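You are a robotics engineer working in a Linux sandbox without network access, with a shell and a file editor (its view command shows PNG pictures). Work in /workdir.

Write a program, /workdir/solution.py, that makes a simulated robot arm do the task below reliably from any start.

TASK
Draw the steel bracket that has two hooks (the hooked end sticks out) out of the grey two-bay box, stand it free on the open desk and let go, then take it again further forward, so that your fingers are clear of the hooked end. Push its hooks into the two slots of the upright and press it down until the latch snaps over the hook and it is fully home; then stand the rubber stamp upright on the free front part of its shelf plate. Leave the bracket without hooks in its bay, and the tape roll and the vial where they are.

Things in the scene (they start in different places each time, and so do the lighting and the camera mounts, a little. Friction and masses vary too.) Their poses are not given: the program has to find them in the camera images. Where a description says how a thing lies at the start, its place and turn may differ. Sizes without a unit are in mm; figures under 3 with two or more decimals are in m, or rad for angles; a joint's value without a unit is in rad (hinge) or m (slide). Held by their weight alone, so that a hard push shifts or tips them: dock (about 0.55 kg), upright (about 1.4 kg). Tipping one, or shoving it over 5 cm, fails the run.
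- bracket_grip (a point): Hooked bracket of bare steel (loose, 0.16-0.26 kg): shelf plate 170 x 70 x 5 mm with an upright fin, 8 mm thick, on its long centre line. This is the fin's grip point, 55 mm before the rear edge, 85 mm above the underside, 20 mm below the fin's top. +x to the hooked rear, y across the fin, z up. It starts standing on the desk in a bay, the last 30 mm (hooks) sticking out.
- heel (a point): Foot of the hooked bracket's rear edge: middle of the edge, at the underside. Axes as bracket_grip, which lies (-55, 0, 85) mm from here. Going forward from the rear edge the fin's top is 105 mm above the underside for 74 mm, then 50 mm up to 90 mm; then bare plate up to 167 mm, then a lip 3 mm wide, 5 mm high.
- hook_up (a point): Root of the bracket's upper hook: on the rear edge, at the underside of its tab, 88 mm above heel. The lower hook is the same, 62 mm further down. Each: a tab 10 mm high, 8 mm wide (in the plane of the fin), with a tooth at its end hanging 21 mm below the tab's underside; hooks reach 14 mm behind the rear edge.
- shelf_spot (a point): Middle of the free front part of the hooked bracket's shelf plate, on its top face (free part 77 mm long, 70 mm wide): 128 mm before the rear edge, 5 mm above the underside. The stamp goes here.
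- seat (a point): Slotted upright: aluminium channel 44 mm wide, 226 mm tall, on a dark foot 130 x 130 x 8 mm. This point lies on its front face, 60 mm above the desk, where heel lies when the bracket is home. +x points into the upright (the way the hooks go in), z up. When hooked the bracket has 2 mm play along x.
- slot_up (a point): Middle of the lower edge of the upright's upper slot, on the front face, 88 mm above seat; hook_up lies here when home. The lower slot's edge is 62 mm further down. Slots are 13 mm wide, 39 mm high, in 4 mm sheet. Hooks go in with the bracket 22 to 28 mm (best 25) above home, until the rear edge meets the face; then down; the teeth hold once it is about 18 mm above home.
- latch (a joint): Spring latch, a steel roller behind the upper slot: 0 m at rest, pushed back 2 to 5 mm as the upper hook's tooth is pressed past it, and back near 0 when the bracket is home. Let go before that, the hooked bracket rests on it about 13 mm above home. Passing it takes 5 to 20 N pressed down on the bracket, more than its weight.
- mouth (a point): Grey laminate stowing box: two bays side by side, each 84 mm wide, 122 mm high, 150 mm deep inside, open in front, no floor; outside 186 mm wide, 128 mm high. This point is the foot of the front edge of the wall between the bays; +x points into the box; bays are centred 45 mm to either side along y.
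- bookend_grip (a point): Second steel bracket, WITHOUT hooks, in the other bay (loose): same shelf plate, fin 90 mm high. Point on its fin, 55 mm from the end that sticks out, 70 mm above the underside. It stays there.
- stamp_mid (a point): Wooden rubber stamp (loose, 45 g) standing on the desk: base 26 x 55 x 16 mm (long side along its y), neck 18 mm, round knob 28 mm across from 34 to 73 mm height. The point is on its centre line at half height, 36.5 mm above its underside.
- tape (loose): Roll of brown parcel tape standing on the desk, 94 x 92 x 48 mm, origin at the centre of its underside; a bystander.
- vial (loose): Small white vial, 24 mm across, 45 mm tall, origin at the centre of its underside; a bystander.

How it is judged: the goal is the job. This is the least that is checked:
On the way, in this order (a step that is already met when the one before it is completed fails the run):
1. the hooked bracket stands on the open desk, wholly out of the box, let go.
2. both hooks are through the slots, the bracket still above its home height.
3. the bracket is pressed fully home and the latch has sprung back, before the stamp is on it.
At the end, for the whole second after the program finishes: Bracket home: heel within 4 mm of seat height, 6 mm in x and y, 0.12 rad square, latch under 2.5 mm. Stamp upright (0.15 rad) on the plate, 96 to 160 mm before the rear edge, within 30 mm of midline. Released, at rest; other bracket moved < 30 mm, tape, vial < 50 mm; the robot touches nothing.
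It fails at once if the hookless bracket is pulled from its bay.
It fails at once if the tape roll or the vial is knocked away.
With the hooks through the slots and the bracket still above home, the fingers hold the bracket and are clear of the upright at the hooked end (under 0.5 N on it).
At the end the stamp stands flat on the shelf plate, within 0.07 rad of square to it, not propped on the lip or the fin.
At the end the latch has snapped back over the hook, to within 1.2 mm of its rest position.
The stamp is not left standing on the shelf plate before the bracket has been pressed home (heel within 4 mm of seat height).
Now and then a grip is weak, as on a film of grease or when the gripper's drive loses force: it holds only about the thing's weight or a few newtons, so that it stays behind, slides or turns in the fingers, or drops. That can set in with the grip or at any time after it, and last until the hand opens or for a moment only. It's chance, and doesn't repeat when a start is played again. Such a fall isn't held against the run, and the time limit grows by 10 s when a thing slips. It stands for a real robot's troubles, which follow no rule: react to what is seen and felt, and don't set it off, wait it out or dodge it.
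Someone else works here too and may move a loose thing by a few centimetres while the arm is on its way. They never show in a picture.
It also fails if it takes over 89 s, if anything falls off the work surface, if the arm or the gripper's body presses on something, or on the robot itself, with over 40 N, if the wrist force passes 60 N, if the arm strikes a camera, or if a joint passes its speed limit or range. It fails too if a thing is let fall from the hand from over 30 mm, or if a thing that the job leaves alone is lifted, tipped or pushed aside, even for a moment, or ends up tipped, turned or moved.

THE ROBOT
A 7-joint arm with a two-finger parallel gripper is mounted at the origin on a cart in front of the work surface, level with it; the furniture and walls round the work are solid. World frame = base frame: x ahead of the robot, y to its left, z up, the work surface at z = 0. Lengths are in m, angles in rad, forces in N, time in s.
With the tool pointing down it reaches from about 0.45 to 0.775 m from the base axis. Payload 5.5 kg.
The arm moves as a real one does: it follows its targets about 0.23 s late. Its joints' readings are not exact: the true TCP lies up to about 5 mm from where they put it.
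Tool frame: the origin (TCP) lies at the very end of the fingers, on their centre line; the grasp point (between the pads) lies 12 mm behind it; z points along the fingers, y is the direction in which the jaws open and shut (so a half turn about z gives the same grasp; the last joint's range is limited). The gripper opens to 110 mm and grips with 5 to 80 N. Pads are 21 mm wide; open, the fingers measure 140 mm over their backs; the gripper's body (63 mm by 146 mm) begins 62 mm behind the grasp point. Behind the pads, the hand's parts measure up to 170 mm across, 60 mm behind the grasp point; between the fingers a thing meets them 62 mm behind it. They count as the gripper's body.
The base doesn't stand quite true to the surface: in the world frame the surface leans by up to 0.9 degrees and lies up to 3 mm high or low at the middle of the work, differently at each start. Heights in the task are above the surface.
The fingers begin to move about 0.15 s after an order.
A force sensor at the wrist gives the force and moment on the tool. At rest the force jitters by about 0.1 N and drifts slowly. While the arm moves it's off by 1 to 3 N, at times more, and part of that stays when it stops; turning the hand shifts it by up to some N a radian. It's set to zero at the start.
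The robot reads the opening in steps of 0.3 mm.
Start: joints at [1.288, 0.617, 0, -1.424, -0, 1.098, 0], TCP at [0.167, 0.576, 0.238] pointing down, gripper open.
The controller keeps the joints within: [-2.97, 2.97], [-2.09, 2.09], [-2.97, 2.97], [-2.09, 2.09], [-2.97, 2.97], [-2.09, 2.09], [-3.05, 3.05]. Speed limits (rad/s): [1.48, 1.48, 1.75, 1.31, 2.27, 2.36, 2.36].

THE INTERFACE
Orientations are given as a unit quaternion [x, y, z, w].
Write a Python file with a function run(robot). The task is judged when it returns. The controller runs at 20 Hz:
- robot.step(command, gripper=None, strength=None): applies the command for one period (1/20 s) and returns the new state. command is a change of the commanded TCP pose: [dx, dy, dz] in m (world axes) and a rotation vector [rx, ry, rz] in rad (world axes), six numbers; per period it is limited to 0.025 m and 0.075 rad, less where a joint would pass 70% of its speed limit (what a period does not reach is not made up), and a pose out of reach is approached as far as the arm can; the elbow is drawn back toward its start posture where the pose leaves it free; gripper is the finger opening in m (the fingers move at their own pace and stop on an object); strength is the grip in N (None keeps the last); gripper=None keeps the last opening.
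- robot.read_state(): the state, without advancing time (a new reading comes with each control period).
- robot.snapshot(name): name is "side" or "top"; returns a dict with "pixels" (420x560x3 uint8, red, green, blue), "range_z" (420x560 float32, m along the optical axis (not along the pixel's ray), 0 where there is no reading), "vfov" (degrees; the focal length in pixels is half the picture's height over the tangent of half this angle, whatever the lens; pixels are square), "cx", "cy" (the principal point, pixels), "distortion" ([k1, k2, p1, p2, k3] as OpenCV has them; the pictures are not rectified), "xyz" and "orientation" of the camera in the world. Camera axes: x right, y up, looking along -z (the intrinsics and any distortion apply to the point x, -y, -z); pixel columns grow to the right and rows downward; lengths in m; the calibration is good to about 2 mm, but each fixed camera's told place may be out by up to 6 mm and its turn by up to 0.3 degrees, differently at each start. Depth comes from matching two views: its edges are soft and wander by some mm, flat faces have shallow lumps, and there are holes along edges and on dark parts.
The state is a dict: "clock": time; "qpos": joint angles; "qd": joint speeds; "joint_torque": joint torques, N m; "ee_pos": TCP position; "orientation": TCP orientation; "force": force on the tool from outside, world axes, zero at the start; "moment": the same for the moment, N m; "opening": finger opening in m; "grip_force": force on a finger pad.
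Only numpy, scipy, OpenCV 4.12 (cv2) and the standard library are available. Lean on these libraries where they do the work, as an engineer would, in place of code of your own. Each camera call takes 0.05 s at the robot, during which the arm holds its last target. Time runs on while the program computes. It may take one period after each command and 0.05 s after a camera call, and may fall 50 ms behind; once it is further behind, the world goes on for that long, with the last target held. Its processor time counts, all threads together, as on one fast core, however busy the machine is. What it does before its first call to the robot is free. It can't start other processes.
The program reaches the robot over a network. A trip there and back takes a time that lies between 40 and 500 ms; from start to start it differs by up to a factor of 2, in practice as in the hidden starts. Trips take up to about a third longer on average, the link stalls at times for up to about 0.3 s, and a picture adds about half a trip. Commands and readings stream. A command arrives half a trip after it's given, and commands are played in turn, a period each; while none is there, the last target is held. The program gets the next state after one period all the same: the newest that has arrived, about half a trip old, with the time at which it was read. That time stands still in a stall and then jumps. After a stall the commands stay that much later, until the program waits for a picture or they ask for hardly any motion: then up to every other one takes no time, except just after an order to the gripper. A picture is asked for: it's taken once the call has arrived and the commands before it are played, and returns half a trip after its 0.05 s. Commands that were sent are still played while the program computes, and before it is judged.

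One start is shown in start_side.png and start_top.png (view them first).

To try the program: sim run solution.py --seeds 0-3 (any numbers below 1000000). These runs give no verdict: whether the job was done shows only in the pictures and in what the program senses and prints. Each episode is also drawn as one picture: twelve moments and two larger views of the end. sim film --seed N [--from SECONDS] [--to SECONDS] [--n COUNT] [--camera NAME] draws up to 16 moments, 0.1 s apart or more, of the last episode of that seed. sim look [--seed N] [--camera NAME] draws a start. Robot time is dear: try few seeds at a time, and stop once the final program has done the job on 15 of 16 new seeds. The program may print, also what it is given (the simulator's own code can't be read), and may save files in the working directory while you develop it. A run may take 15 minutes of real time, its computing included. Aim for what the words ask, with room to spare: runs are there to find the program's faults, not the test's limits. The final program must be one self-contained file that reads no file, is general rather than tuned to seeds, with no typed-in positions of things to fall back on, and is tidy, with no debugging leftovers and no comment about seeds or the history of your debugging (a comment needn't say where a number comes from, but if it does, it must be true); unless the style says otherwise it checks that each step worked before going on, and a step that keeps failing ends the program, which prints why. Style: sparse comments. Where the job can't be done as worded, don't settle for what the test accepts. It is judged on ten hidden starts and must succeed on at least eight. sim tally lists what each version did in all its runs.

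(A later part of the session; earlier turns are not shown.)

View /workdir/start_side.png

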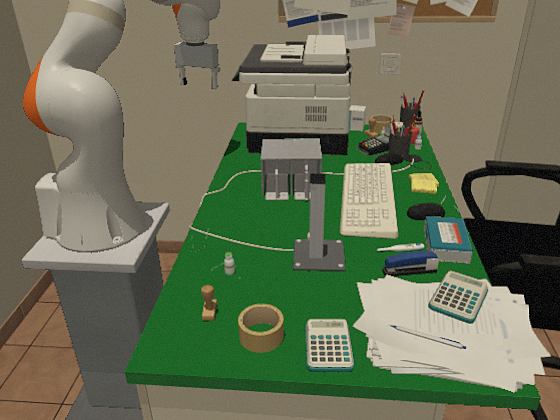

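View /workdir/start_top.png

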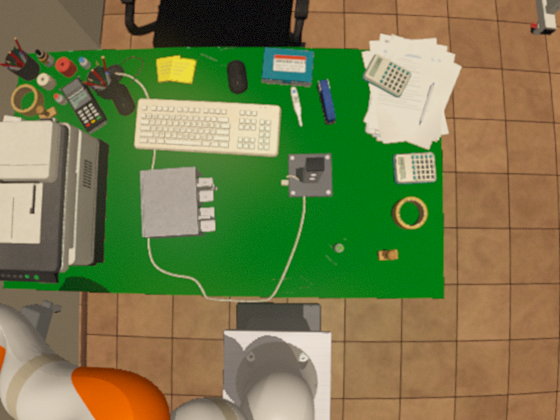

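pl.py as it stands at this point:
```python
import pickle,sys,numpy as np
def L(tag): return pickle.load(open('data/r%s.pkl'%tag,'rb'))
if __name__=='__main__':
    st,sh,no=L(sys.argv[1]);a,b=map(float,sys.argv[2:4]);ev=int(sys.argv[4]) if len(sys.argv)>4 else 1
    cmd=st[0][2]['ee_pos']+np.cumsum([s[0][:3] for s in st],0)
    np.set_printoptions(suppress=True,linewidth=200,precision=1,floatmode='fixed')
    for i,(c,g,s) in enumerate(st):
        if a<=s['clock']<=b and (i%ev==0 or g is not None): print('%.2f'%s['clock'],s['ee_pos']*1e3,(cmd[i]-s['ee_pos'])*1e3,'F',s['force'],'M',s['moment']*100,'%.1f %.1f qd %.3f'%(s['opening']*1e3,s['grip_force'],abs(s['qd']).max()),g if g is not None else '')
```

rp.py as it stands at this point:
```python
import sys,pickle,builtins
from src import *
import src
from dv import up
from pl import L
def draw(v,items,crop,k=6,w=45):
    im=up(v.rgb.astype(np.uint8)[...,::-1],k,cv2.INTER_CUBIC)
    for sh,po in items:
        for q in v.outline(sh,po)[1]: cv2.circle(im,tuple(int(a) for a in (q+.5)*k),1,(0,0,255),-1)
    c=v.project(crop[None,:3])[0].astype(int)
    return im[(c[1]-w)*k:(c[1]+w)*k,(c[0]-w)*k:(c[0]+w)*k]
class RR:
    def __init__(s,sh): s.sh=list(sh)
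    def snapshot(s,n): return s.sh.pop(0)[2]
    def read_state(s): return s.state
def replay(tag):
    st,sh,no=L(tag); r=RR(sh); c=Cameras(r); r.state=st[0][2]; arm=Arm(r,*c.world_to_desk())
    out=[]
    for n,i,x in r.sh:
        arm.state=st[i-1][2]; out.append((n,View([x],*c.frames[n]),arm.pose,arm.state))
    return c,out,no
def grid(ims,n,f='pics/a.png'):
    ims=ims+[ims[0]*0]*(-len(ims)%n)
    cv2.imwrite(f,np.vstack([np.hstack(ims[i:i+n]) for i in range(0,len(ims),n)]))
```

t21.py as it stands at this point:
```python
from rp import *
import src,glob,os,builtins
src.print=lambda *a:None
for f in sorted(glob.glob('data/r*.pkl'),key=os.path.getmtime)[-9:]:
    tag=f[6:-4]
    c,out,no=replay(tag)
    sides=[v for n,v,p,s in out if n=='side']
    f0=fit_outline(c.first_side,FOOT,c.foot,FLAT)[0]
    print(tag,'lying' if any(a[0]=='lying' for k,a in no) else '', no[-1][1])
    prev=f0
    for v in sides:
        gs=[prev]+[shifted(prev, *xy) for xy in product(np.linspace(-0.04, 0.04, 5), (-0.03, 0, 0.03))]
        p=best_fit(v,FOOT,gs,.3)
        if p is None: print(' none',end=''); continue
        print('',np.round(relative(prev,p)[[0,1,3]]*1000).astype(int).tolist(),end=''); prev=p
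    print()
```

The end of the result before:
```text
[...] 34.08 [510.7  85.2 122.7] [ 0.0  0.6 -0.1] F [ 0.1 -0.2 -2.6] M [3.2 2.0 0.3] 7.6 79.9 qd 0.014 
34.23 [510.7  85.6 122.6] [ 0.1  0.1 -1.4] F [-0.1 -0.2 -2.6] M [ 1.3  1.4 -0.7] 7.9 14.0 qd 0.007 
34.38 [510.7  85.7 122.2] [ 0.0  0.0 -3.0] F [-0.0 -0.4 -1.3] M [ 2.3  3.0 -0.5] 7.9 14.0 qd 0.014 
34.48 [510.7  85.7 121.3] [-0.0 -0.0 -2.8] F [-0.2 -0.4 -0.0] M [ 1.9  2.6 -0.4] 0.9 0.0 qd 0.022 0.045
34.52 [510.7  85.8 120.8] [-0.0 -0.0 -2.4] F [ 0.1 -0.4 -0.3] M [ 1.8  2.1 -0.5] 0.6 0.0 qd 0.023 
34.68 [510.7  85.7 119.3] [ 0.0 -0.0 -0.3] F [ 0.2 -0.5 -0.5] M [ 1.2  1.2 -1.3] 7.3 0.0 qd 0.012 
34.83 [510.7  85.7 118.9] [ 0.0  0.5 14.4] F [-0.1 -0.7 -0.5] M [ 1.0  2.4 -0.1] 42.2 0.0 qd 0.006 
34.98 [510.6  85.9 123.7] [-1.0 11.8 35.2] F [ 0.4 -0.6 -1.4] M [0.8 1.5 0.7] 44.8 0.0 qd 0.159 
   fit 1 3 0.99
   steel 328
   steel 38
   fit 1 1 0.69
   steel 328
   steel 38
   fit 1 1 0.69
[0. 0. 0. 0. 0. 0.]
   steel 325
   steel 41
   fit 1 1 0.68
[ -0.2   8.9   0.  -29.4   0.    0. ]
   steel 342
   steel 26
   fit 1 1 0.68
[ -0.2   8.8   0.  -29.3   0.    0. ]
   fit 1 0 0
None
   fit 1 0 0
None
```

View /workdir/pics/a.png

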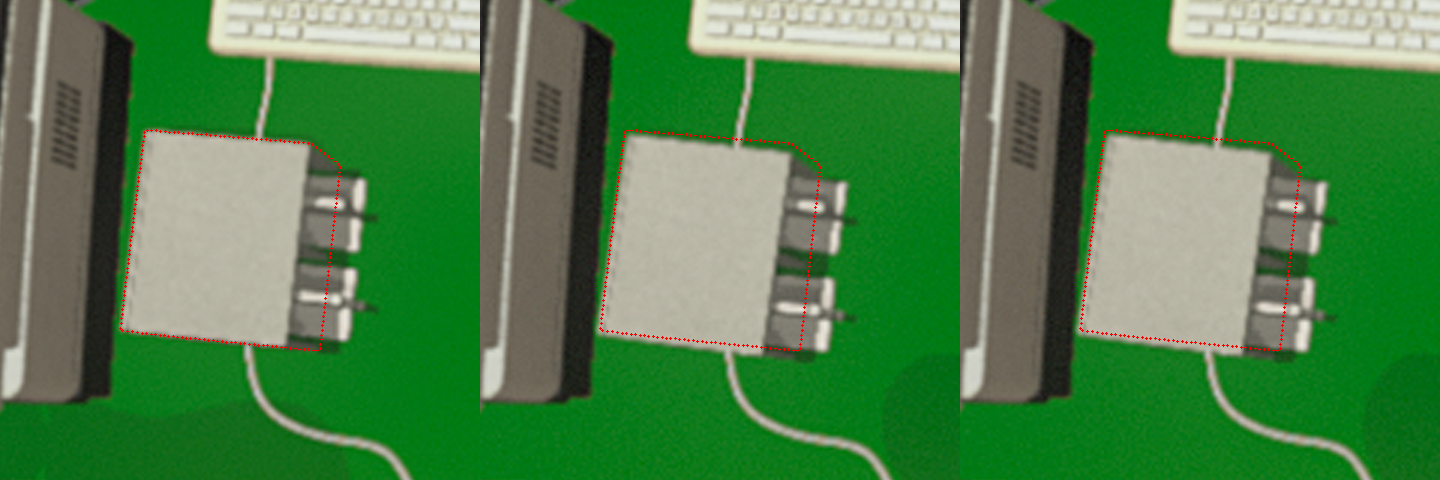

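```bash
cd /workdir && grep -h 'upsets' /tmp/bash_jobs.*/*/stdout | sed 's/.*upsets/upsets/' | sort | uniq | head -40; python3 pl.py 37494 5 10.6 2; sim tally | tail -30
```

```text
5.03 [437.5 285.9 155.2] [ 2.3 -0.8 -1.9] F [ 0.9 -0.1 -0.4] M [ 0.5 -3.7  0.2] 45.1 0.0 qd 0.242 
5.12 [438.8 285.4 154.0] [ 1.0 -0.3 -0.8] F [ 0.2 -0.6 -0.6] M [ 3.5 -2.0 -1.2] 45.1 0.0 qd 0.153 
5.42 [439.6 285.1 153.3] [-0.5  0.0 -0.0] F [-0.1 -0.2  0.1] M [ 3.0 -1.4 -0.2] 45.1 0.0 qd 0.081 
5.51 [439.7 285.1 153.2] [-5.0  0.3  0.1] F [ 0.1 -0.4 -0.0] M [ 2.1 -0.7 -0.5] 45.1 0.0 qd 0.043 
5.62 [439.5 285.1 153.2] [-8.7  0.5  0.1] F [ 0.5 -0.5  0.0] M [ 3.1 -3.1 -0.3] 45.1 0.0 qd 0.059 
5.72 [437.8 285.2 153.2] [-7.6  0.5  0.0] F [-0.1  0.0  0.1] M [ 1.8 -3.4 -0.5] 45.1 0.0 qd 0.085 
5.82 [434.8 285.4 153.3] [-4.6  0.3 -1.5] F [-0.1  0.3  0.1] M [ 1.9 -0.1 -0.3] 45.1 0.0 qd 0.100 
5.92 [432.5 285.6 153.3] [-2.3  0.1 -5.5] F [-0.2 -0.2  0.0] M [ 2.8  1.1 -0.1] 45.1 0.0 qd 0.105 
6.01 [431.3 285.6 152.8] [ -1.2  -0.0 -10.5] F [ 0.1 -0.0  0.7] M [ 2.4  1.3 -0.3] 45.1 0.0 qd 0.109 
6.11 [430.7 285.7 151.1] [ -0.7  -0.1 -14.2] F [0.0 0.1 0.7] M [ 2.3 -0.2  0.3] 45.1 0.0 qd 0.116 
6.22 [430.4 285.6 147.4] [ -0.4  -0.1 -16.0] F [-0.3  0.4 -0.1] M [ 2.3  0.6 -0.1] 45.1 0.0 qd 0.120 
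6.32 [430.2 285.6 142.8] [ -0.4  -0.1 -17.0] F [ 0.4  0.3 -0.0] M [ 3.2 -0.1  0.5] 45.1 0.0 qd 0.120 
6.42 [430.1 285.6 137.7] [ -0.3  -0.1 -17.4] F [ 0.6 -0.3 -0.1] M [ 2.9 -0.8  0.1] 45.1 0.0 qd 0.119 
6.52 [430.0 285.5 132.4] [ -0.3  -0.1 -17.5] F [ 0.4 -0.7  0.2] M [ 2.0 -0.1  0.8] 45.1 0.0 qd 0.121 
6.62 [430.0 285.5 127.0] [ -0.3  -0.1 -17.6] F [-0.4  0.4  0.5] M [ 2.4 -0.4  0.7] 45.1 0.0 qd 0.120 
6.72 [429.9 285.5 121.5] [ -0.3  -0.1 -17.6] F [-0.1 -1.1  0.7] M [ 2.8 -0.7 -0.4] 45.1 0.0 qd 0.120 
6.82 [429.8 285.4 116.0] [ -0.3  -0.1 -17.7] F [ 0.2 -0.9 -0.0] M [ 2.4 -0.7 -0.2] 45.1 0.0 qd 0.120 
6.92 [429.7 285.4 110.5] [ -0.3  -0.1 -17.7] F [-0.0 -0.6 -0.2] M [ 2.1 -0.5 -0.5] 45.1 0.0 qd 0.119 
7.02 [429.7 285.4 105.0] [ -0.3  -0.1 -17.3] F [ 0.3 -0.8  0.1] M [ 3.1 -0.6 -0.3] 45.1 0.0 qd 0.117 
7.12 [429.6 285.3  99.5] [ -0.3  -0.1 -15.2] F [ 0.1 -0.4  0.1] M [ 3.0 -0.3  0.9] 45.1 0.0 qd 0.116 
7.22 [429.5 285.3  94.1] [ -0.2  -0.0 -10.7] F [-0.4 -0.8  0.3] M [ 2.3 -0.9 -0.3] 45.1 0.0 qd 0.108 
7.31 [429.4 285.2  89.8] [-0.1 -0.0 -6.5] F [-0.3  0.3  0.2] M [ 1.1 -0.6  0.7] 45.1 0.0 qd 0.086 
7.42 [429.3 285.2  86.3] [-0.0  0.0 -3.0] F [ 0.0  0.2 -0.2] M [1.8 0.2 0.3] 45.1 0.0 qd 0.070 
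7.52 [429.3 285.2  84.7] [-0.0  0.0 -1.3] F [ 0.3 -0.2 -0.2] M [ 1.7 -0.5  0.3] 45.1 0.0 qd 0.061 
7.62 [429.3 285.2  83.9] [ 0.0  0.0 -0.6] F [ 0.1 -0.0 -0.1] M [ 2.0 -1.1 -0.3] 45.1 0.0 qd 0.056 
7.71 [429.3 285.2  83.6] [ 0.0  0.0 -0.2] F [ 0.4 -0.1  0.0] M [ 1.4  0.2 -0.2] 45.1 0.0 qd 0.055 0.0
7.82 [429.3 285.2  83.4] [ 0.0  0.0 -0.1] F [ 0.2 -0.1  0.2] M [ 1.6 -1.4  0.4] 45.1 0.0 qd 0.052 
7.92 [429.3 285.2  83.4] [ 0.0  0.0 -0.0] F [0.3 0.0 0.2] M [ 1.0 -0.6  1.0] 45.1 0.0 qd 0.050 
8.02 [429.4 285.2  83.4] [-0.0 -0.0 -0.0] F [ 1.3  0.1 -0.4] M [  2.4 -10.0  -0.2] 19.0 0.1 qd 0.049 
8.12 [429.5 285.3  83.4] [-0.1 -0.1 -0.1] F [ 0.9 -0.5  4.2] M [-13.7  -9.1   0.5] 7.6 69.3 qd 0.048 
8.22 [429.4 285.3  83.4] [-0.1 -0.0 -0.1] F [ 0.9 -0.4  3.6] M [-7.7 -7.2  0.3] 7.6 69.3 qd 0.046 
8.32 [429.4 285.3  83.4] [-0.1 -0.0  0.3] F [ 0.9 -0.3  3.4] M [-8.3 -6.4  0.7] 7.6 69.3 qd 0.043 
8.42 [429.4 285.3  83.4] [-0.1 -0.0  2.9] F [ 0.8 -0.3  3.4] M [-8.4 -7.1 -0.5] 7.6 69.3 qd 0.043 
8.51 [429.4 285.2  83.5] [0.0 0.0 4.7] F [ 0.0  0.1 -0.5] M [ 0.6  4.9 -0.2] 7.6 69.2 qd 0.042 
8.62 [429.2 285.2  84.4] [0.1 0.1 3.9] F [-0.3 -0.2 -2.3] M [-11.2  -0.1   0.5] 7.6 69.2 qd 0.044 
8.72 [429.3 285.2  86.0] [0.1 0.1 2.3] F [ 0.0 -0.3 -2.0] M [-9.9  0.8  0.3] 7.6 69.2 qd 0.042 
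8.82 [429.3 285.2  87.2] [0.1 0.0 1.1] F [ 0.3 -0.0 -2.1] M [-9.7 -0.1 -0.2] 7.6 69.2 qd 0.039 
8.92 [429.3 285.2  87.8] [0.1 0.0 0.4] F [ 0.0 -0.2 -2.0] M [-10.0   0.4   0.2] 7.6 69.2 qd 0.036 
9.02 [429.4 285.2  88.1] [ 0.0  0.0 -0.9] F [ 0.2 -0.2 -2.2] M [-11.1  -9.1  -5.6] 7.9 14.0 qd 0.034 
9.12 [429.4 285.2  88.2] [-0.0  0.0 -2.2] F [ 0.3 -0.3 -2.3] M [-12.4  -9.7  -5.6] 7.9 14.0 qd 0.034 
9.22 [429.4 285.2  87.8] [-0.0  0.0 -3.1] F [ 0.3 -0.2 -1.8] M [-10.4 -10.3  -6.3] 7.9 14.0 qd 0.033 
9.31 [429.4 285.2  87.1] [-0.0  0.0 -3.5] F [ 0.2 -0.5 -1.8] M [-10.4 -10.5  -6.2] 7.9 14.0 qd 0.034 
9.42 [429.3 285.2  86.0] [-0.0  0.0 -2.7] F [ 0.1 -0.3 -1.7] M [-10.9 -10.4  -6.6] 7.9 14.0 qd 0.032 
9.52 [429.3 285.2  84.9] [-0.0  0.0 -1.6] F [ 0.3 -0.9 -1.2] M [ -3.4 -10.4  -7.2] 7.9 14.0 qd 0.030 
9.62 [429.4 285.2  84.1] [-0.0  0.0 -0.8] F [ 0.4 -0.8 -0.1] M [  8.5 -11.4  -8.4] 7.9 14.0 qd 0.029 
9.72 [429.4 285.2  83.7] [-0.0  0.0  0.2] F [ 0.4 -1.0 -0.2] M [  9.1 -12.2  -9.5] 7.9 14.0 qd 0.027 
9.82 [429.4 285.2  83.5] [-0.1  0.0  0.4] F [ 0.5 -1.0  0.3] M [  8.6 -12.5  -9.2] 7.9 14.0 qd 0.026 
9.92 [429.4 285.2  83.6] [-0.0  0.0  0.3] F [ 0.6 -0.1 -0.2] M [ 21.6 -10.4 -10.4] 7.9 14.0 qd 0.025 
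10.02 [429.4 285.3  83.7] [-0.0 -0.0  0.2] F [ 0.4 -0.0 -0.6] M [21.3 -9.6 -8.6] 7.9 14.0 qd 0.025 
10.07 [429.4 285.3  83.8] [-0.0 -0.0  0.1] F [ 0.3 -0.1 -0.8] M [20.1 -9.5 -9.1] 7.9 14.0 qd 0.025 0.045
10.12 [429.4 285.3  83.8] [-0.0 -0.0  0.1] F [ 0.3 -0.0 -0.8] M [19.6 -9.7 -8.6] 7.9 14.0 qd 0.024 
10.22 [429.4 285.3  83.9] [-0.0 -0.0  0.0] F [ 0.4 -0.1 -0.7] M [17.9 -9.7 -8.1] 7.9 14.0 qd 0.024 
10.32 [429.3 285.2  83.9] [-0.0 -0.0  0.0] F [-0.1 -0.2 -0.0] M [ 1.9 -1.1 -0.6] 17.0 0.0 qd 0.023 
10.42 [429.3 285.2  83.9] [-0.0  0.0  0.0] F [-0.2 -0.2 -0.1] M [ 2.6 -1.4 -0.4] 40.7 0.0 qd 0.021 
10.52 [429.3 285.2  83.9] [0.0 0.0 0.5] F [-0.1 -0.2 -0.1] M [ 3.2 -1.8 -0.4] 44.5 0.0 qd 0.021 
versions 1-6: 43 runs
version 7, dev_mu.py: 1 runs, on seeds 10; peak wrist force 18 N, highest fall 2 mm, largest shift of a thing to be left alone 0 mm
version 8, dev_ds.py: 2 runs, on seeds 1,4; peak wrist force 28 N, highest fall 61 mm, largest shift of a thing to be left alone 0 mm
version 9, dev2.py: 2 runs, on seeds 5,25; peak wrist force 23 N, highest fall 0 mm, largest shift of a thing to be left alone 0 mm
version 10, dev_db.py: 2 runs, on seeds 11-12; peak wrist force 25 N, highest fall 68 mm, largest shift of a thing to be left alone 0 mm
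version 11, dev_k.py: 1 runs, on seeds 13; peak wrist force 30 N, highest fall 2 mm, largest shift of a thing to be left alone 0 mm
version 12, dev_k0.py: 1 runs, on seeds 14; peak wrist force 25 N, highest fall 0 mm, largest shift of a thing to be left alone 0 mm
version 13, dev_k1.py: 1 runs, on seeds 15; peak wrist force 30 N, highest fall 3 mm, largest shift of a thing to be left alone 62 mm
version 14, dev_k2.py: 1 runs, on seeds 16; peak wrist force 26 N, highest fall 2 mm, largest shift of a thing to be left alone 0 mm
version 15, dev_k1.py: 1 runs, on seeds 19; peak wrist force 18 N, highest fall 5 mm, largest shift of a thing to be left alone 0 mm
version 16, dev_k0.py: 1 runs, on seeds 18; peak wrist force 22 N, highest fall 3 mm, largest shift of a thing to be left alone 0 mm
version 17, dev_f.py: 1 runs, on seeds 40; peak wrist force 30 N, highest fall 0 mm, largest shift of a thing to be left alone 8 mm
version 18, dev_g.py: 1 runs, on seeds 41; peak wrist force 25 N, highest fall 16 mm, largest shift of a thing to be left alone 0 mm
The program as it stands hasn't run.
```

```bash
cd /workdir && cat > t23.py <<'E'
from rp import *
import src,glob,os
src.print=lambda *a:None
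def curve(side,hand,opening):
    shifts = np.arange(-15, 15.1, 0.5) * MM
    nearer = 0.006 * np.sign(to_local(hand, side.eye)[X])
    pads = np.array(list(product([nearer], np.array([-1, 1]) * (opening / 2 + 0.002), np.linspace(0.005, 0.025, 6))))
    pixels = np.array([side.project(to_desk(hand, pads + [0, shift, 0])) for shift in shifts])
    left, middle, right = (side.sample(pixels + [du, 0]).mean(2) for du in (-2, 0, 2))
    return np.maximum(np.minimum(left, right) - middle, 0).mean(1),pixels
ims=[]
for f in sorted(glob.glob('data/r*.pkl'),key=os.path.getmtime)[-12:]:
    tag=f[6:-4]
    c,out,no=replay(tag)
    n,v,p,s=out[0]
    d,px=curve(v,p,s['opening'])
    print(tag,[a[1:] for k,a in no if a[0]=='   pads'],[a[1][:2] for k,a in no if a[0]=='miss'],(d.argmax()-30)/2,np.round(p*1000),np.round(v.eye*1000))
    k=6;w=28
    im=up(v.rgb.astype(np.uint8)[...,::-1],k,cv2.INTER_CUBIC)
    for q in px[30]: cv2.circle(im,tuple(int(a) for a in (q+.5)*k),1,(0,0,255),-1)
    for q in px[d.argmax()]: cv2.circle(im,tuple(int(a) for a in (q+.5)*k),1,(0,255,255),-1)
    cc=v.project(p[None,:3])[0].astype(int)
    ims.append(im[(cc[1]-w)*k:(cc[1]+w)*k,(cc[0]-w)*k:(cc[0]+w)*k])
grid(ims,4)
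E
python3 t23.py
```

View /workdir/pics/a.png

```text
36455 [[np.float64(5.0), np.float32(35.2)]] [[1.4, 4.1]] 5.0 [  386.   268.   150. -1751.    -0.    -0.] [  625. -1151.   753.]
38602 [[np.float64(2.0), np.float32(40.7)]] [[4.6, 3.9]] 2.0 [  397.   223.   150. -1444.    -0.    -0.] [  603. -1161.   778.]
35451 [[np.float64(3.0), np.float32(43.5)]] [[4.9, 6.2]] 3.0 [  477.   278.   150. -1723.    -0.    -0.] [  622. -1156.   763.]
35683 [[np.float64(0.0), np.float32(53.3)]] [[1.5, 1.4]] 0.0 [  459.   219.   150. -1714.    -0.    -0.] [  593. -1146.   747.]
40029 [[np.float64(5.5), np.float32(58.0)]] [[3.6, 4.2]] 5.5 [  541.   252.   150. -1767.    -0.    -0.] [  629. -1159.   746.]
35411 [[np.float64(0.5), np.float32(21.8)]] [[8.5, 6.6]] 0.5 [  585.   213.   150. -1479.    -0.    -0.] [  635. -1125.   753.]
36386 [[np.float64(5.0), np.float32(43.9)]] [[2.6, 7.2], [5.5, -44.4], [20.1, -17.9], [25.5, -2.7], [-5.7, -42.8], [-0.2, -2.7]] 5.0 [  512.   168.   150. -1629.    -0.    -0.] [  633. -1164.   765.]
36491 [[np.float64(3.0), np.float32(58.2)]] [[-2.1, -1.3], [29.3, -0.3], [1.8, -0.0], [5.9, 0.1], [1.2, -0.1], [-19.8, -0.8]] 3.0 [  602.   274.   150. -1428.    -0.    -0.] [  625. -1157.   763.]
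35691 [[np.float64(6.500000000000001), np.float32(27.0)]] [[4.1, 5.5], [-0.0, 0.0]] 6.5 [  534.   302.   150. -1549.    -0.    -0.] [  611. -1121.   747.]
34072 [[np.float64(5.0), np.float32(49.6)]] [[4.2, 7.1]] 5.0 [  524.   292.   150. -1539.    -0.    -0.] [  595. -1145.   778.]
37494 [[np.float64(9.5), np.float32(60.1)], [np.float64(-2.0), np.float32(32.4)]] [[-6.7, -0.5]] 9.5 [  434.   281.   151. -1630.    -0.    -0.] [  567. -1161.   766.]
36292 [[np.float64(4.0), np.float32(43.6)]] [[-3.9, 3.2]] 4.0 [  544.   262.   150. -1526.    -0.    -0.] [  598. -1139.   740.]
```

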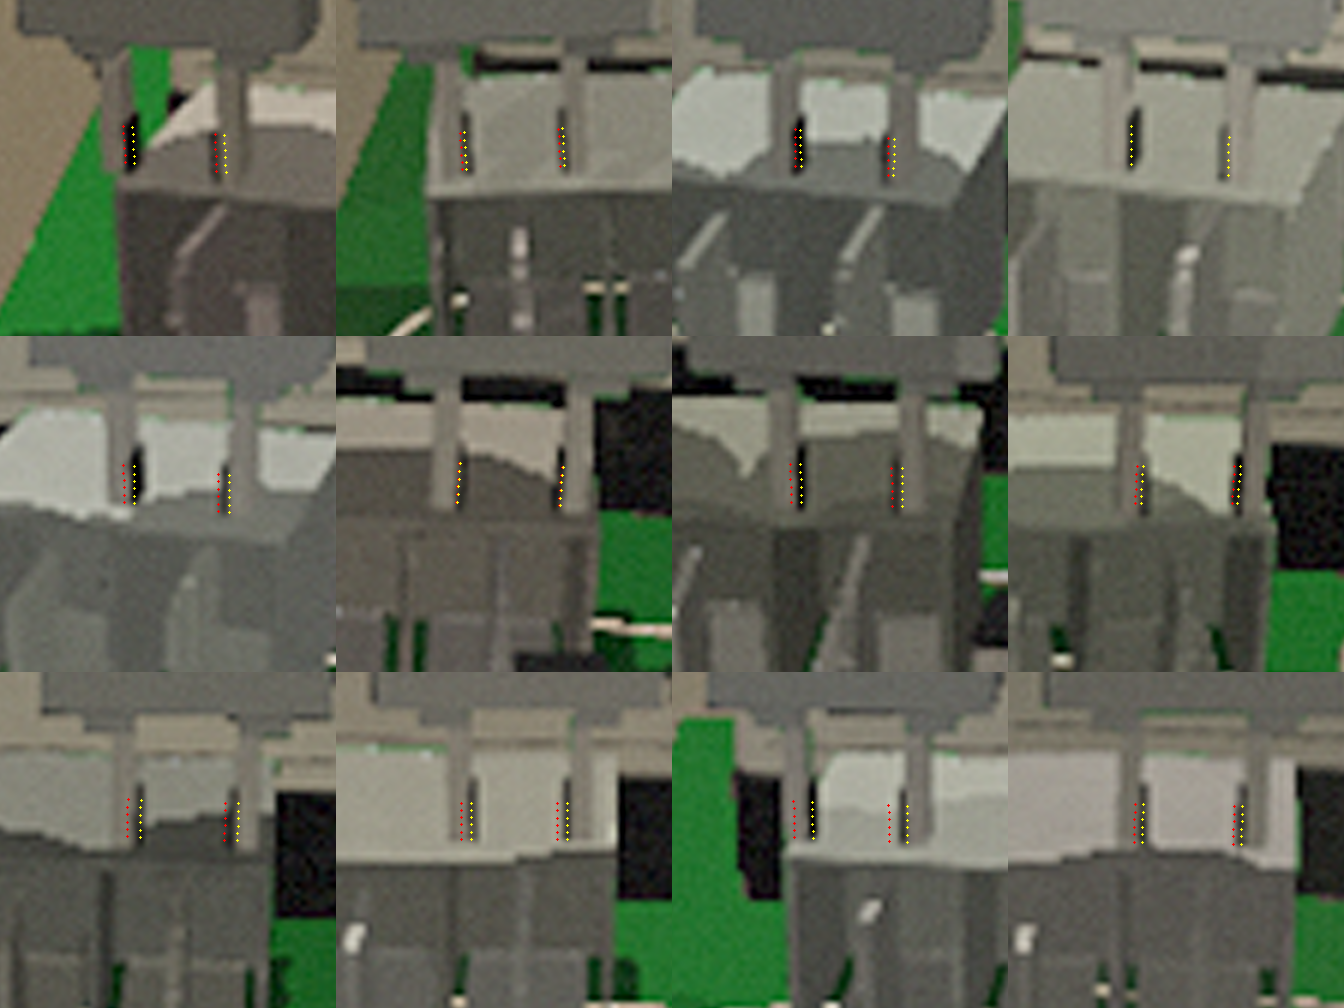

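```bash
cd /workdir && python3 pl.py 37494 7.8 8.3 1; python3 pl.py 37494 16.2 20 2 | tail -22; cat > t24.py <<'E'
from rp import *
import src,glob,os
src.print=lambda *a:None
ims=[]
for f in sorted(glob.glob('data/r*.pkl'),key=os.path.getmtime)[-6:]:
    tag=f[6:-4]
    c,out,no=replay(tag)
    br=[np.array(a[5])/1000 for k,a in no if a[0]=='seat'][0]
    v=c.first_side
    print(tag,fit_outline(v,BOX,c.box,offset(.01,.01)), [np.round(s*1000,1) for l,s in c.frames.values()],[np.round(l.as_rotvec()*1000,1) for l,s in c.frames.values()])
    ims.append(draw(v,[(BOX,c.box),(exposed(c.box,br),br)],shifted(c.box,z=.06),k=6,w=50))
grid(ims,3)
E
python3 t24.py
```

View /workdir/pics/a.png

```text
7.82 [429.3 285.2  83.4] [ 0.0  0.0 -0.1] F [ 0.2 -0.1  0.2] M [ 1.6 -1.4  0.4] 45.1 0.0 qd 0.052 
7.87 [429.3 285.2  83.4] [ 0.0  0.0 -0.0] F [ 0.2 -0.1  0.1] M [ 1.5 -0.5  0.6] 45.1 0.0 qd 0.051 
7.92 [429.3 285.2  83.4] [ 0.0  0.0 -0.0] F [0.3 0.0 0.2] M [ 1.0 -0.6  1.0] 45.1 0.0 qd 0.050 
7.97 [429.3 285.2  83.4] [ 0.0  0.0 -0.0] F [0.3 0.0 0.3] M [ 0.8 -0.7  0.7] 35.7 0.0 qd 0.050 
8.02 [429.4 285.2  83.4] [-0.0 -0.0 -0.0] F [ 1.3  0.1 -0.4] M [  2.4 -10.0  -0.2] 19.0 0.1 qd 0.049 
8.06 [429.3 285.2  83.4] [-0.0  0.0 -0.0] F [ 3.6 -1.9 13.3] M [   5.0 -111.3  -76.8] 8.2 68.8 qd 0.046 
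8.12 [429.5 285.3  83.4] [-0.1 -0.1 -0.1] F [ 0.9 -0.5  4.2] M [-13.7  -9.1   0.5] 7.6 69.3 qd 0.048 
8.17 [429.4 285.3  83.4] [-0.1 -0.0 -0.1] F [ 0.8 -0.3  3.5] M [-8.0 -7.0  0.2] 7.6 69.3 qd 0.046 
8.22 [429.4 285.3  83.4] [-0.1 -0.0 -0.1] F [ 0.9 -0.4  3.6] M [-7.7 -7.2  0.3] 7.6 69.3 qd 0.046 
8.27 [429.4 285.3  83.4] [-0.1 -0.0 -0.1] F [ 0.9 -0.4  3.5] M [-7.8 -7.1  0.8] 7.6 69.3 qd 0.044 
17.95 [421.5 287.0 107.4] [ -0.3  -0.1 -17.2] F [0.0 0.1 0.0] M [ 2.1 -0.7  0.3] 45.1 0.0 qd 0.112 
18.05 [421.4 287.0 101.9] [ -0.3  -0.1 -16.1] F [-0.5 -0.2 -0.1] M [ 2.4 -1.1  0.2] 45.1 0.0 qd 0.113 
18.15 [421.4 287.0  96.5] [ -0.2  -0.1 -12.7] F [ 0.1 -0.6 -0.2] M [ 1.9 -1.4 -0.6] 45.1 0.0 qd 0.109 
18.25 [421.3 286.9  91.4] [-0.1 -0.1 -7.9] F [ 0.4 -1.2 -0.2] M [ 3.5 -1.0 -0.9] 45.1 0.0 qd 0.092 
18.35 [421.2 286.9  87.6] [-0.0 -0.0 -4.1] F [-0.3  0.0 -1.0] M [ 2.5 -1.2 -0.1] 45.1 0.0 qd 0.061 
18.45 [421.2 286.8  85.3] [ 0.0  0.0 -1.9] F [ 0.1 -0.3  0.0] M [ 2.8 -1.1 -0.2] 45.1 0.0 qd 0.031 
18.55 [421.2 286.8  84.3] [ 0.0  0.0 -0.8] F [-0.0 -0.5 -0.2] M [ 2.0 -2.5 -0.3] 45.1 0.0 qd 0.013 
18.65 [421.1 286.8  83.8] [ 0.0  0.0 -0.3] F [-0.1 -0.4 -0.3] M [ 1.8 -1.9 -0.2] 45.1 0.0 qd 0.007 
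18.70 [421.2 286.8  83.7] [ 0.0  0.0 -0.2] F [-0.0 -0.3 -0.2] M [ 3.2 -0.3 -0.2] 45.1 0.0 qd 0.006 0.0
18.75 [421.2 286.8  83.6] [ 0.0  0.0 -0.1] F [ 0.0 -0.4 -0.1] M [ 2.4 -0.8  0.5] 45.1 0.0 qd 0.006 
18.84 [421.2 286.8  83.5] [ 0.0  0.0 -0.1] F [ 0.0 -0.4 -0.1] M [ 3.0 -0.7  0.3] 45.1 0.0 qd 0.005 
18.95 [421.2 286.8  83.5] [ 0.0  0.0 -0.0] F [ 0.1 -0.3 -0.2] M [ 2.8 -0.1  0.2] 35.7 0.0 qd 0.005 
19.05 [421.3 286.9  83.5] [-0.1 -0.0 -0.1] F [5.8 2.0 7.6] M [ 65.6 -87.2 -64.3] 7.9 69.3 qd 0.031 
19.15 [421.2 286.8  83.5] [-0.0 -0.0 -0.0] F [ 0.6 -0.6  0.9] M [ 0.0 -7.5 -1.5] 7.6 68.4 qd 0.005 
19.24 [421.2 286.8  83.5] [-0.0  0.0  0.4] F [ 0.5 -0.5  0.6] M [-0.4 -6.2 -1.5] 7.6 68.4 qd 0.005 
19.35 [421.2 286.8  83.5] [-0.0  0.0  3.0] F [ 0.5 -0.6  0.9] M [ 0.2 -5.1 -1.4] 7.6 68.4 qd 0.004 
19.45 [421.1 286.8  83.6] [0.1 0.0 4.7] F [ 0.1 -0.1 -1.8] M [ 3.8  1.1 -0.2] 7.6 68.4 qd 0.009 
19.55 [421.1 286.8  84.5] [0.1 0.1 3.9] F [ 0.4 -0.1 -2.5] M [-10.5   0.6   0.4] 7.6 68.4 qd 0.030 
19.65 [421.1 286.8  86.1] [0.1 0.1 2.3] F [ 0.1 -0.1 -1.8] M [-9.9  0.9  1.1] 7.6 68.4 qd 0.030 
19.72 [421.2 286.8  87.0] [0.1 0.1 1.4] F [ 0.1 -0.0 -1.8] M [-10.2   0.7   0.9] 7.6 68.4 qd 0.022 
19.85 [421.2 286.8  87.9] [0.1 0.0 0.5] F [-0.1 -0.1 -2.0] M [-10.0  -0.1   1.3] 7.6 68.4 qd 0.008 
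19.95 [421.2 286.8  88.2] [0.3 0.0 0.3] F [-0.0 -0.3 -2.0] M [-10.0   0.6   0.1] 7.6 68.4 qd 0.004 
36386 (array([0.4687685 , 0.19805562, 0.        , 1.50516873, 0.        ,
       0.        ]), np.float64(0.40522875816993464)) [array([-0. ,  0. ,  1.4]), array([-0.1, -2.9,  6.3])] [array([-13.6,  -0.3,   0. ]), array([-13.1,  -0.2,   0. ])]
36491 (array([0.56145839, 0.26206773, 0.        , 1.70986313, 0.        ,
       0.        ]), np.float64(0.44966442953020136)) [array([ 0. ,  0. , -3.7]), array([-2.3,  2.2,  1. ])] [array([10.1, -0.5,  0. ]), array([  4.9,   1.8, -10. ])]
35691 (array([0.49012786, 0.32975146, 0.        , 1.58962279, 0.        ,
       0.        ]), np.float64(0.2827586206896552)) [array([0. , 0.1, 7.6]), array([3.3, 9.6, 3.6])] [array([-9.8,  8. ,  0. ]), array([-10.5,   8.3,  -2.2])]
34072 (array([0.48763773, 0.28972249, 0.        , 1.60125738, 0.        ,
       0.        ]), np.float64(0.4557823129251701)) [array([0.1, 0. , 8.2]), array([6.7, 7.6, 0.4])] [array([-6.4, 12.5,  0. ]), array([ -7.7,  10.8, -15.5])]
37494 (array([0.49283472, 0.2786501 , 0.        , 1.5068669 , 0.        ,
       0.        ]), np.float64(0.42857142857142855)) [array([ 0.1,  0. , -8.5]), array([-12.8,   1.9, -13. ])] [array([  9. , -13.4,   0. ]), array([  2.5, -13.4, -20.5])]
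36292 (array([0.51013572, 0.26142566, 0.        , 1.60920858, 0.        ,
       0.        ]), np.float64(0.4666666666666667)) [array([-0. ,  0. , -3.1]), array([ 0.4, 15.8, -0.6])] [array([12. ,  0.3,  0. ]), array([ 14.5,   1.7, -20.9])]
```

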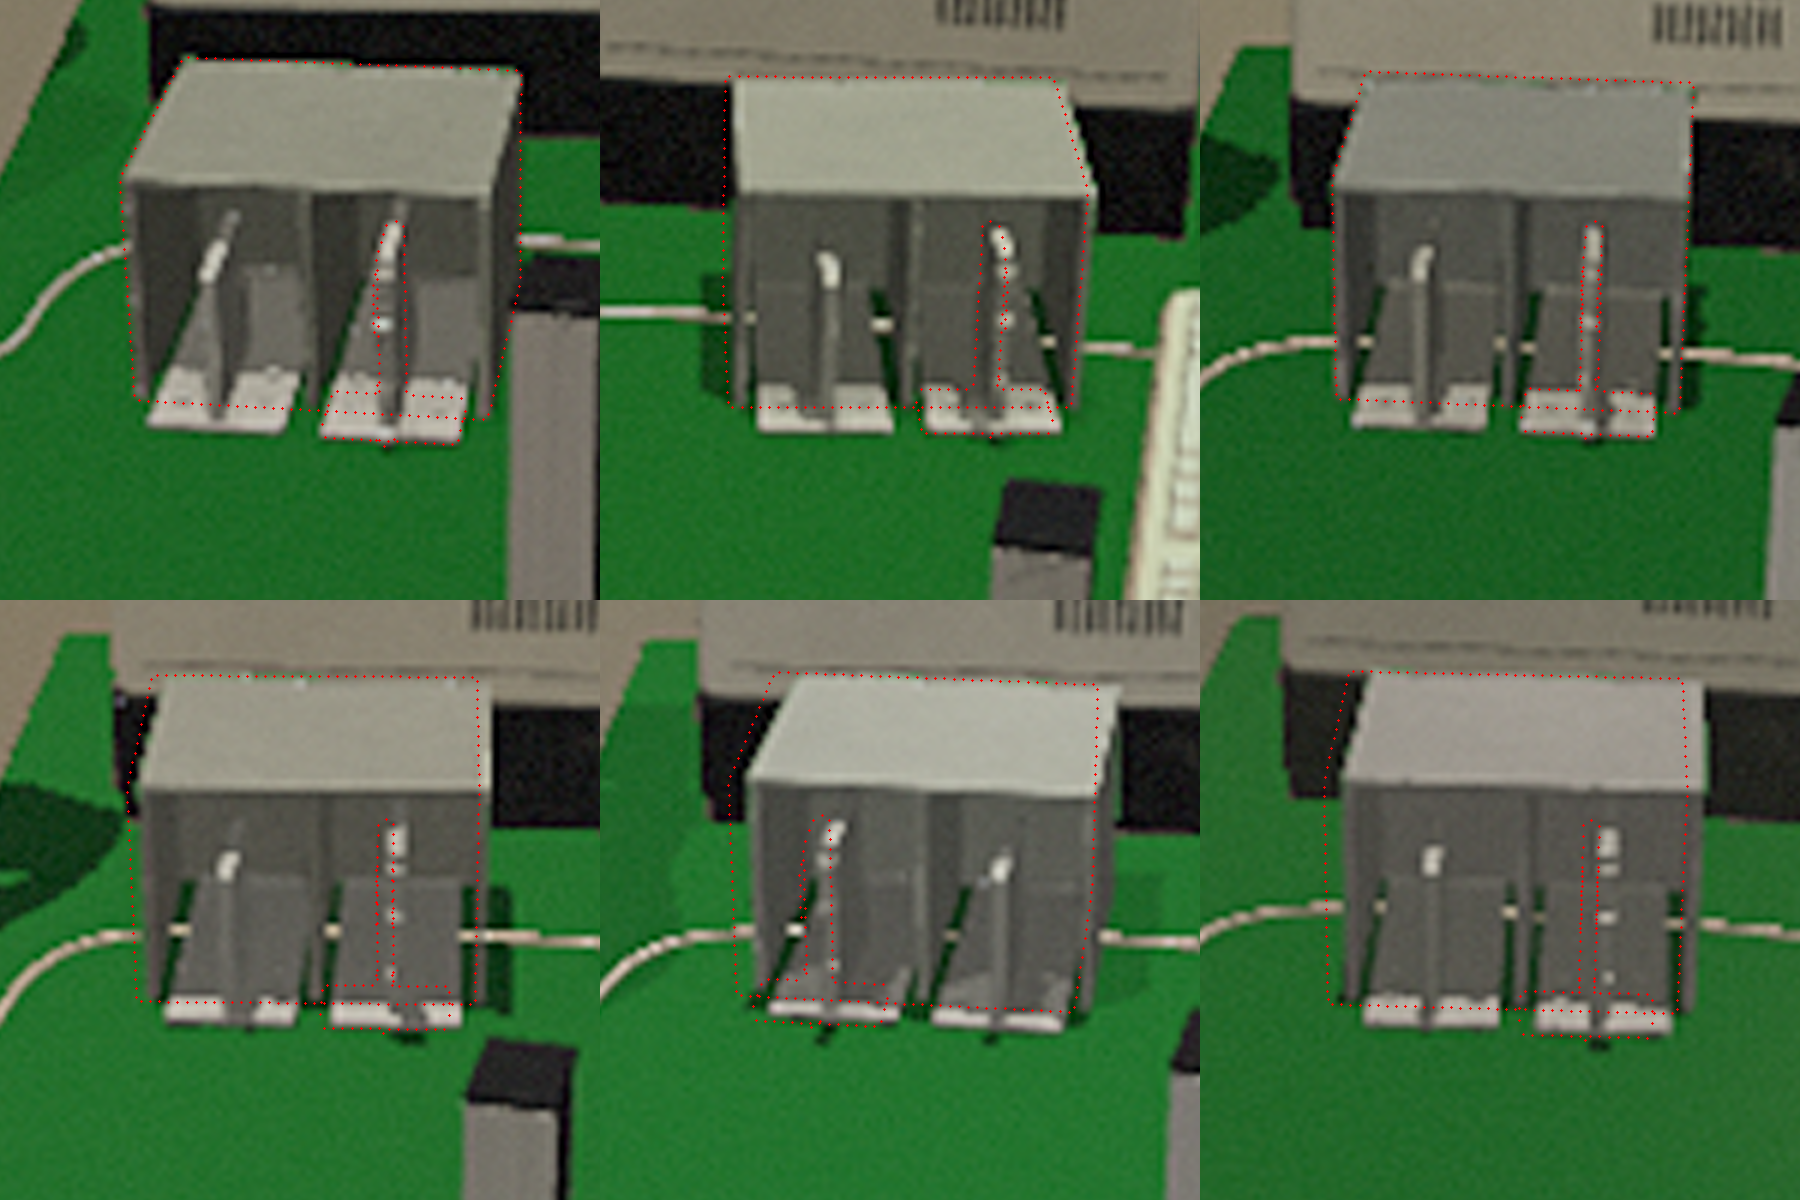

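```bash
cd /workdir && cat t13.py; cat > t25.py <<'E'
from rp import *
import src,glob,os
src.print=lambda *a:None
ims=[]
for tag in ['34072','37494','36292']:
    c,out,no=replay(tag)
    st,sh,no=L(tag)
    shots=[x[2] for x in sh[2:4]]
    normal, point = fit_desk(View(shots))
    level = Rotation.align_vectors([0, 0, 1], normal)[0]
    side=View(shots,level, point * [1, 1, 0] - level.apply(point))
    foot,s = fit_outline(side, FOOT, c.foot, FLAT, (8, 4, 2, 1.5))
    g=c.box + offset(*(foot - c.foot)[:2])
    box,s2 = fit_outline(side, BOX, g, offset(0.01, 0.01))
    print(np.round((foot-c.foot)*1e3,1),s,np.round((box-g)*1e3,1),s2, np.linalg.norm((box-foot)[:3])-np.linalg.norm((c.box-c.foot)[:3]))
    ims+= [draw(side,[(BOX,g)],shifted(c.box,z=.06),k=6,w=50),draw(side,[(BOX,box)],shifted(c.box,z=.06),k=6,w=50),draw(side,[(FOOT,foot)],foot,k=6,w=50)]
grid(ims,3)
E
python3 t25.py
```

View /workdir/pics/a.png

```text
from rp import *
import glob
from t5 import R
log=[]
src.print=lambda *a:log.append(a)
np.set_printoptions(suppress=True,precision=0,linewidth=200)
for f in sorted(glob.glob('data/[sg]*.pkl')):
    log.clear()
    try:
        c=Cameras(R(pickle.load(open(f,'rb'))));top=c.first_top;seat=shifted(c.foot,*SEAT_ON_FOOT)
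        bay=find_hooked_bay(top,c.box);b=find_bracket(top,c.box,bay,seat);st=find_stamp(top)
        print(f[5:12],[float(l[3]) for l in log if 'fit' in l[0]],[int(l[1]) for l in log if 'steel' in l[0]],'foot',c.foot[[0,1,3]]*1e3,'box',c.box[[0,1,3]]*1e3,'br',relative(c.box,b)[:2]*1e3,'stamp',relative(seat,st)[:2]*1e3,round(np.hypot(*st[:2]),3))
    except Exception as e: print(f,repr(e),log)
[-4.3  1.7  0.  -1.6  0.   0. ] 0.8782608695652174 [  0.7 -30.4   0.    0.    0.    0. ] 0.4489795918367347 -0.029453554376206226
[15.9 11.5  0.  -6.2  0.   0. ] 0.8849557522123894 [  1.6 -33.    0.    0.    0.    0. ] 0.4557823129251701 -0.03159242839859139
[ 3.  -1.5  0.  -4.3  0.   0. ] 0.7372881355932204 [  2.1 -30.3   0.    0.    0.    0. ] 0.4666666666666667 -0.028746566746947366
```

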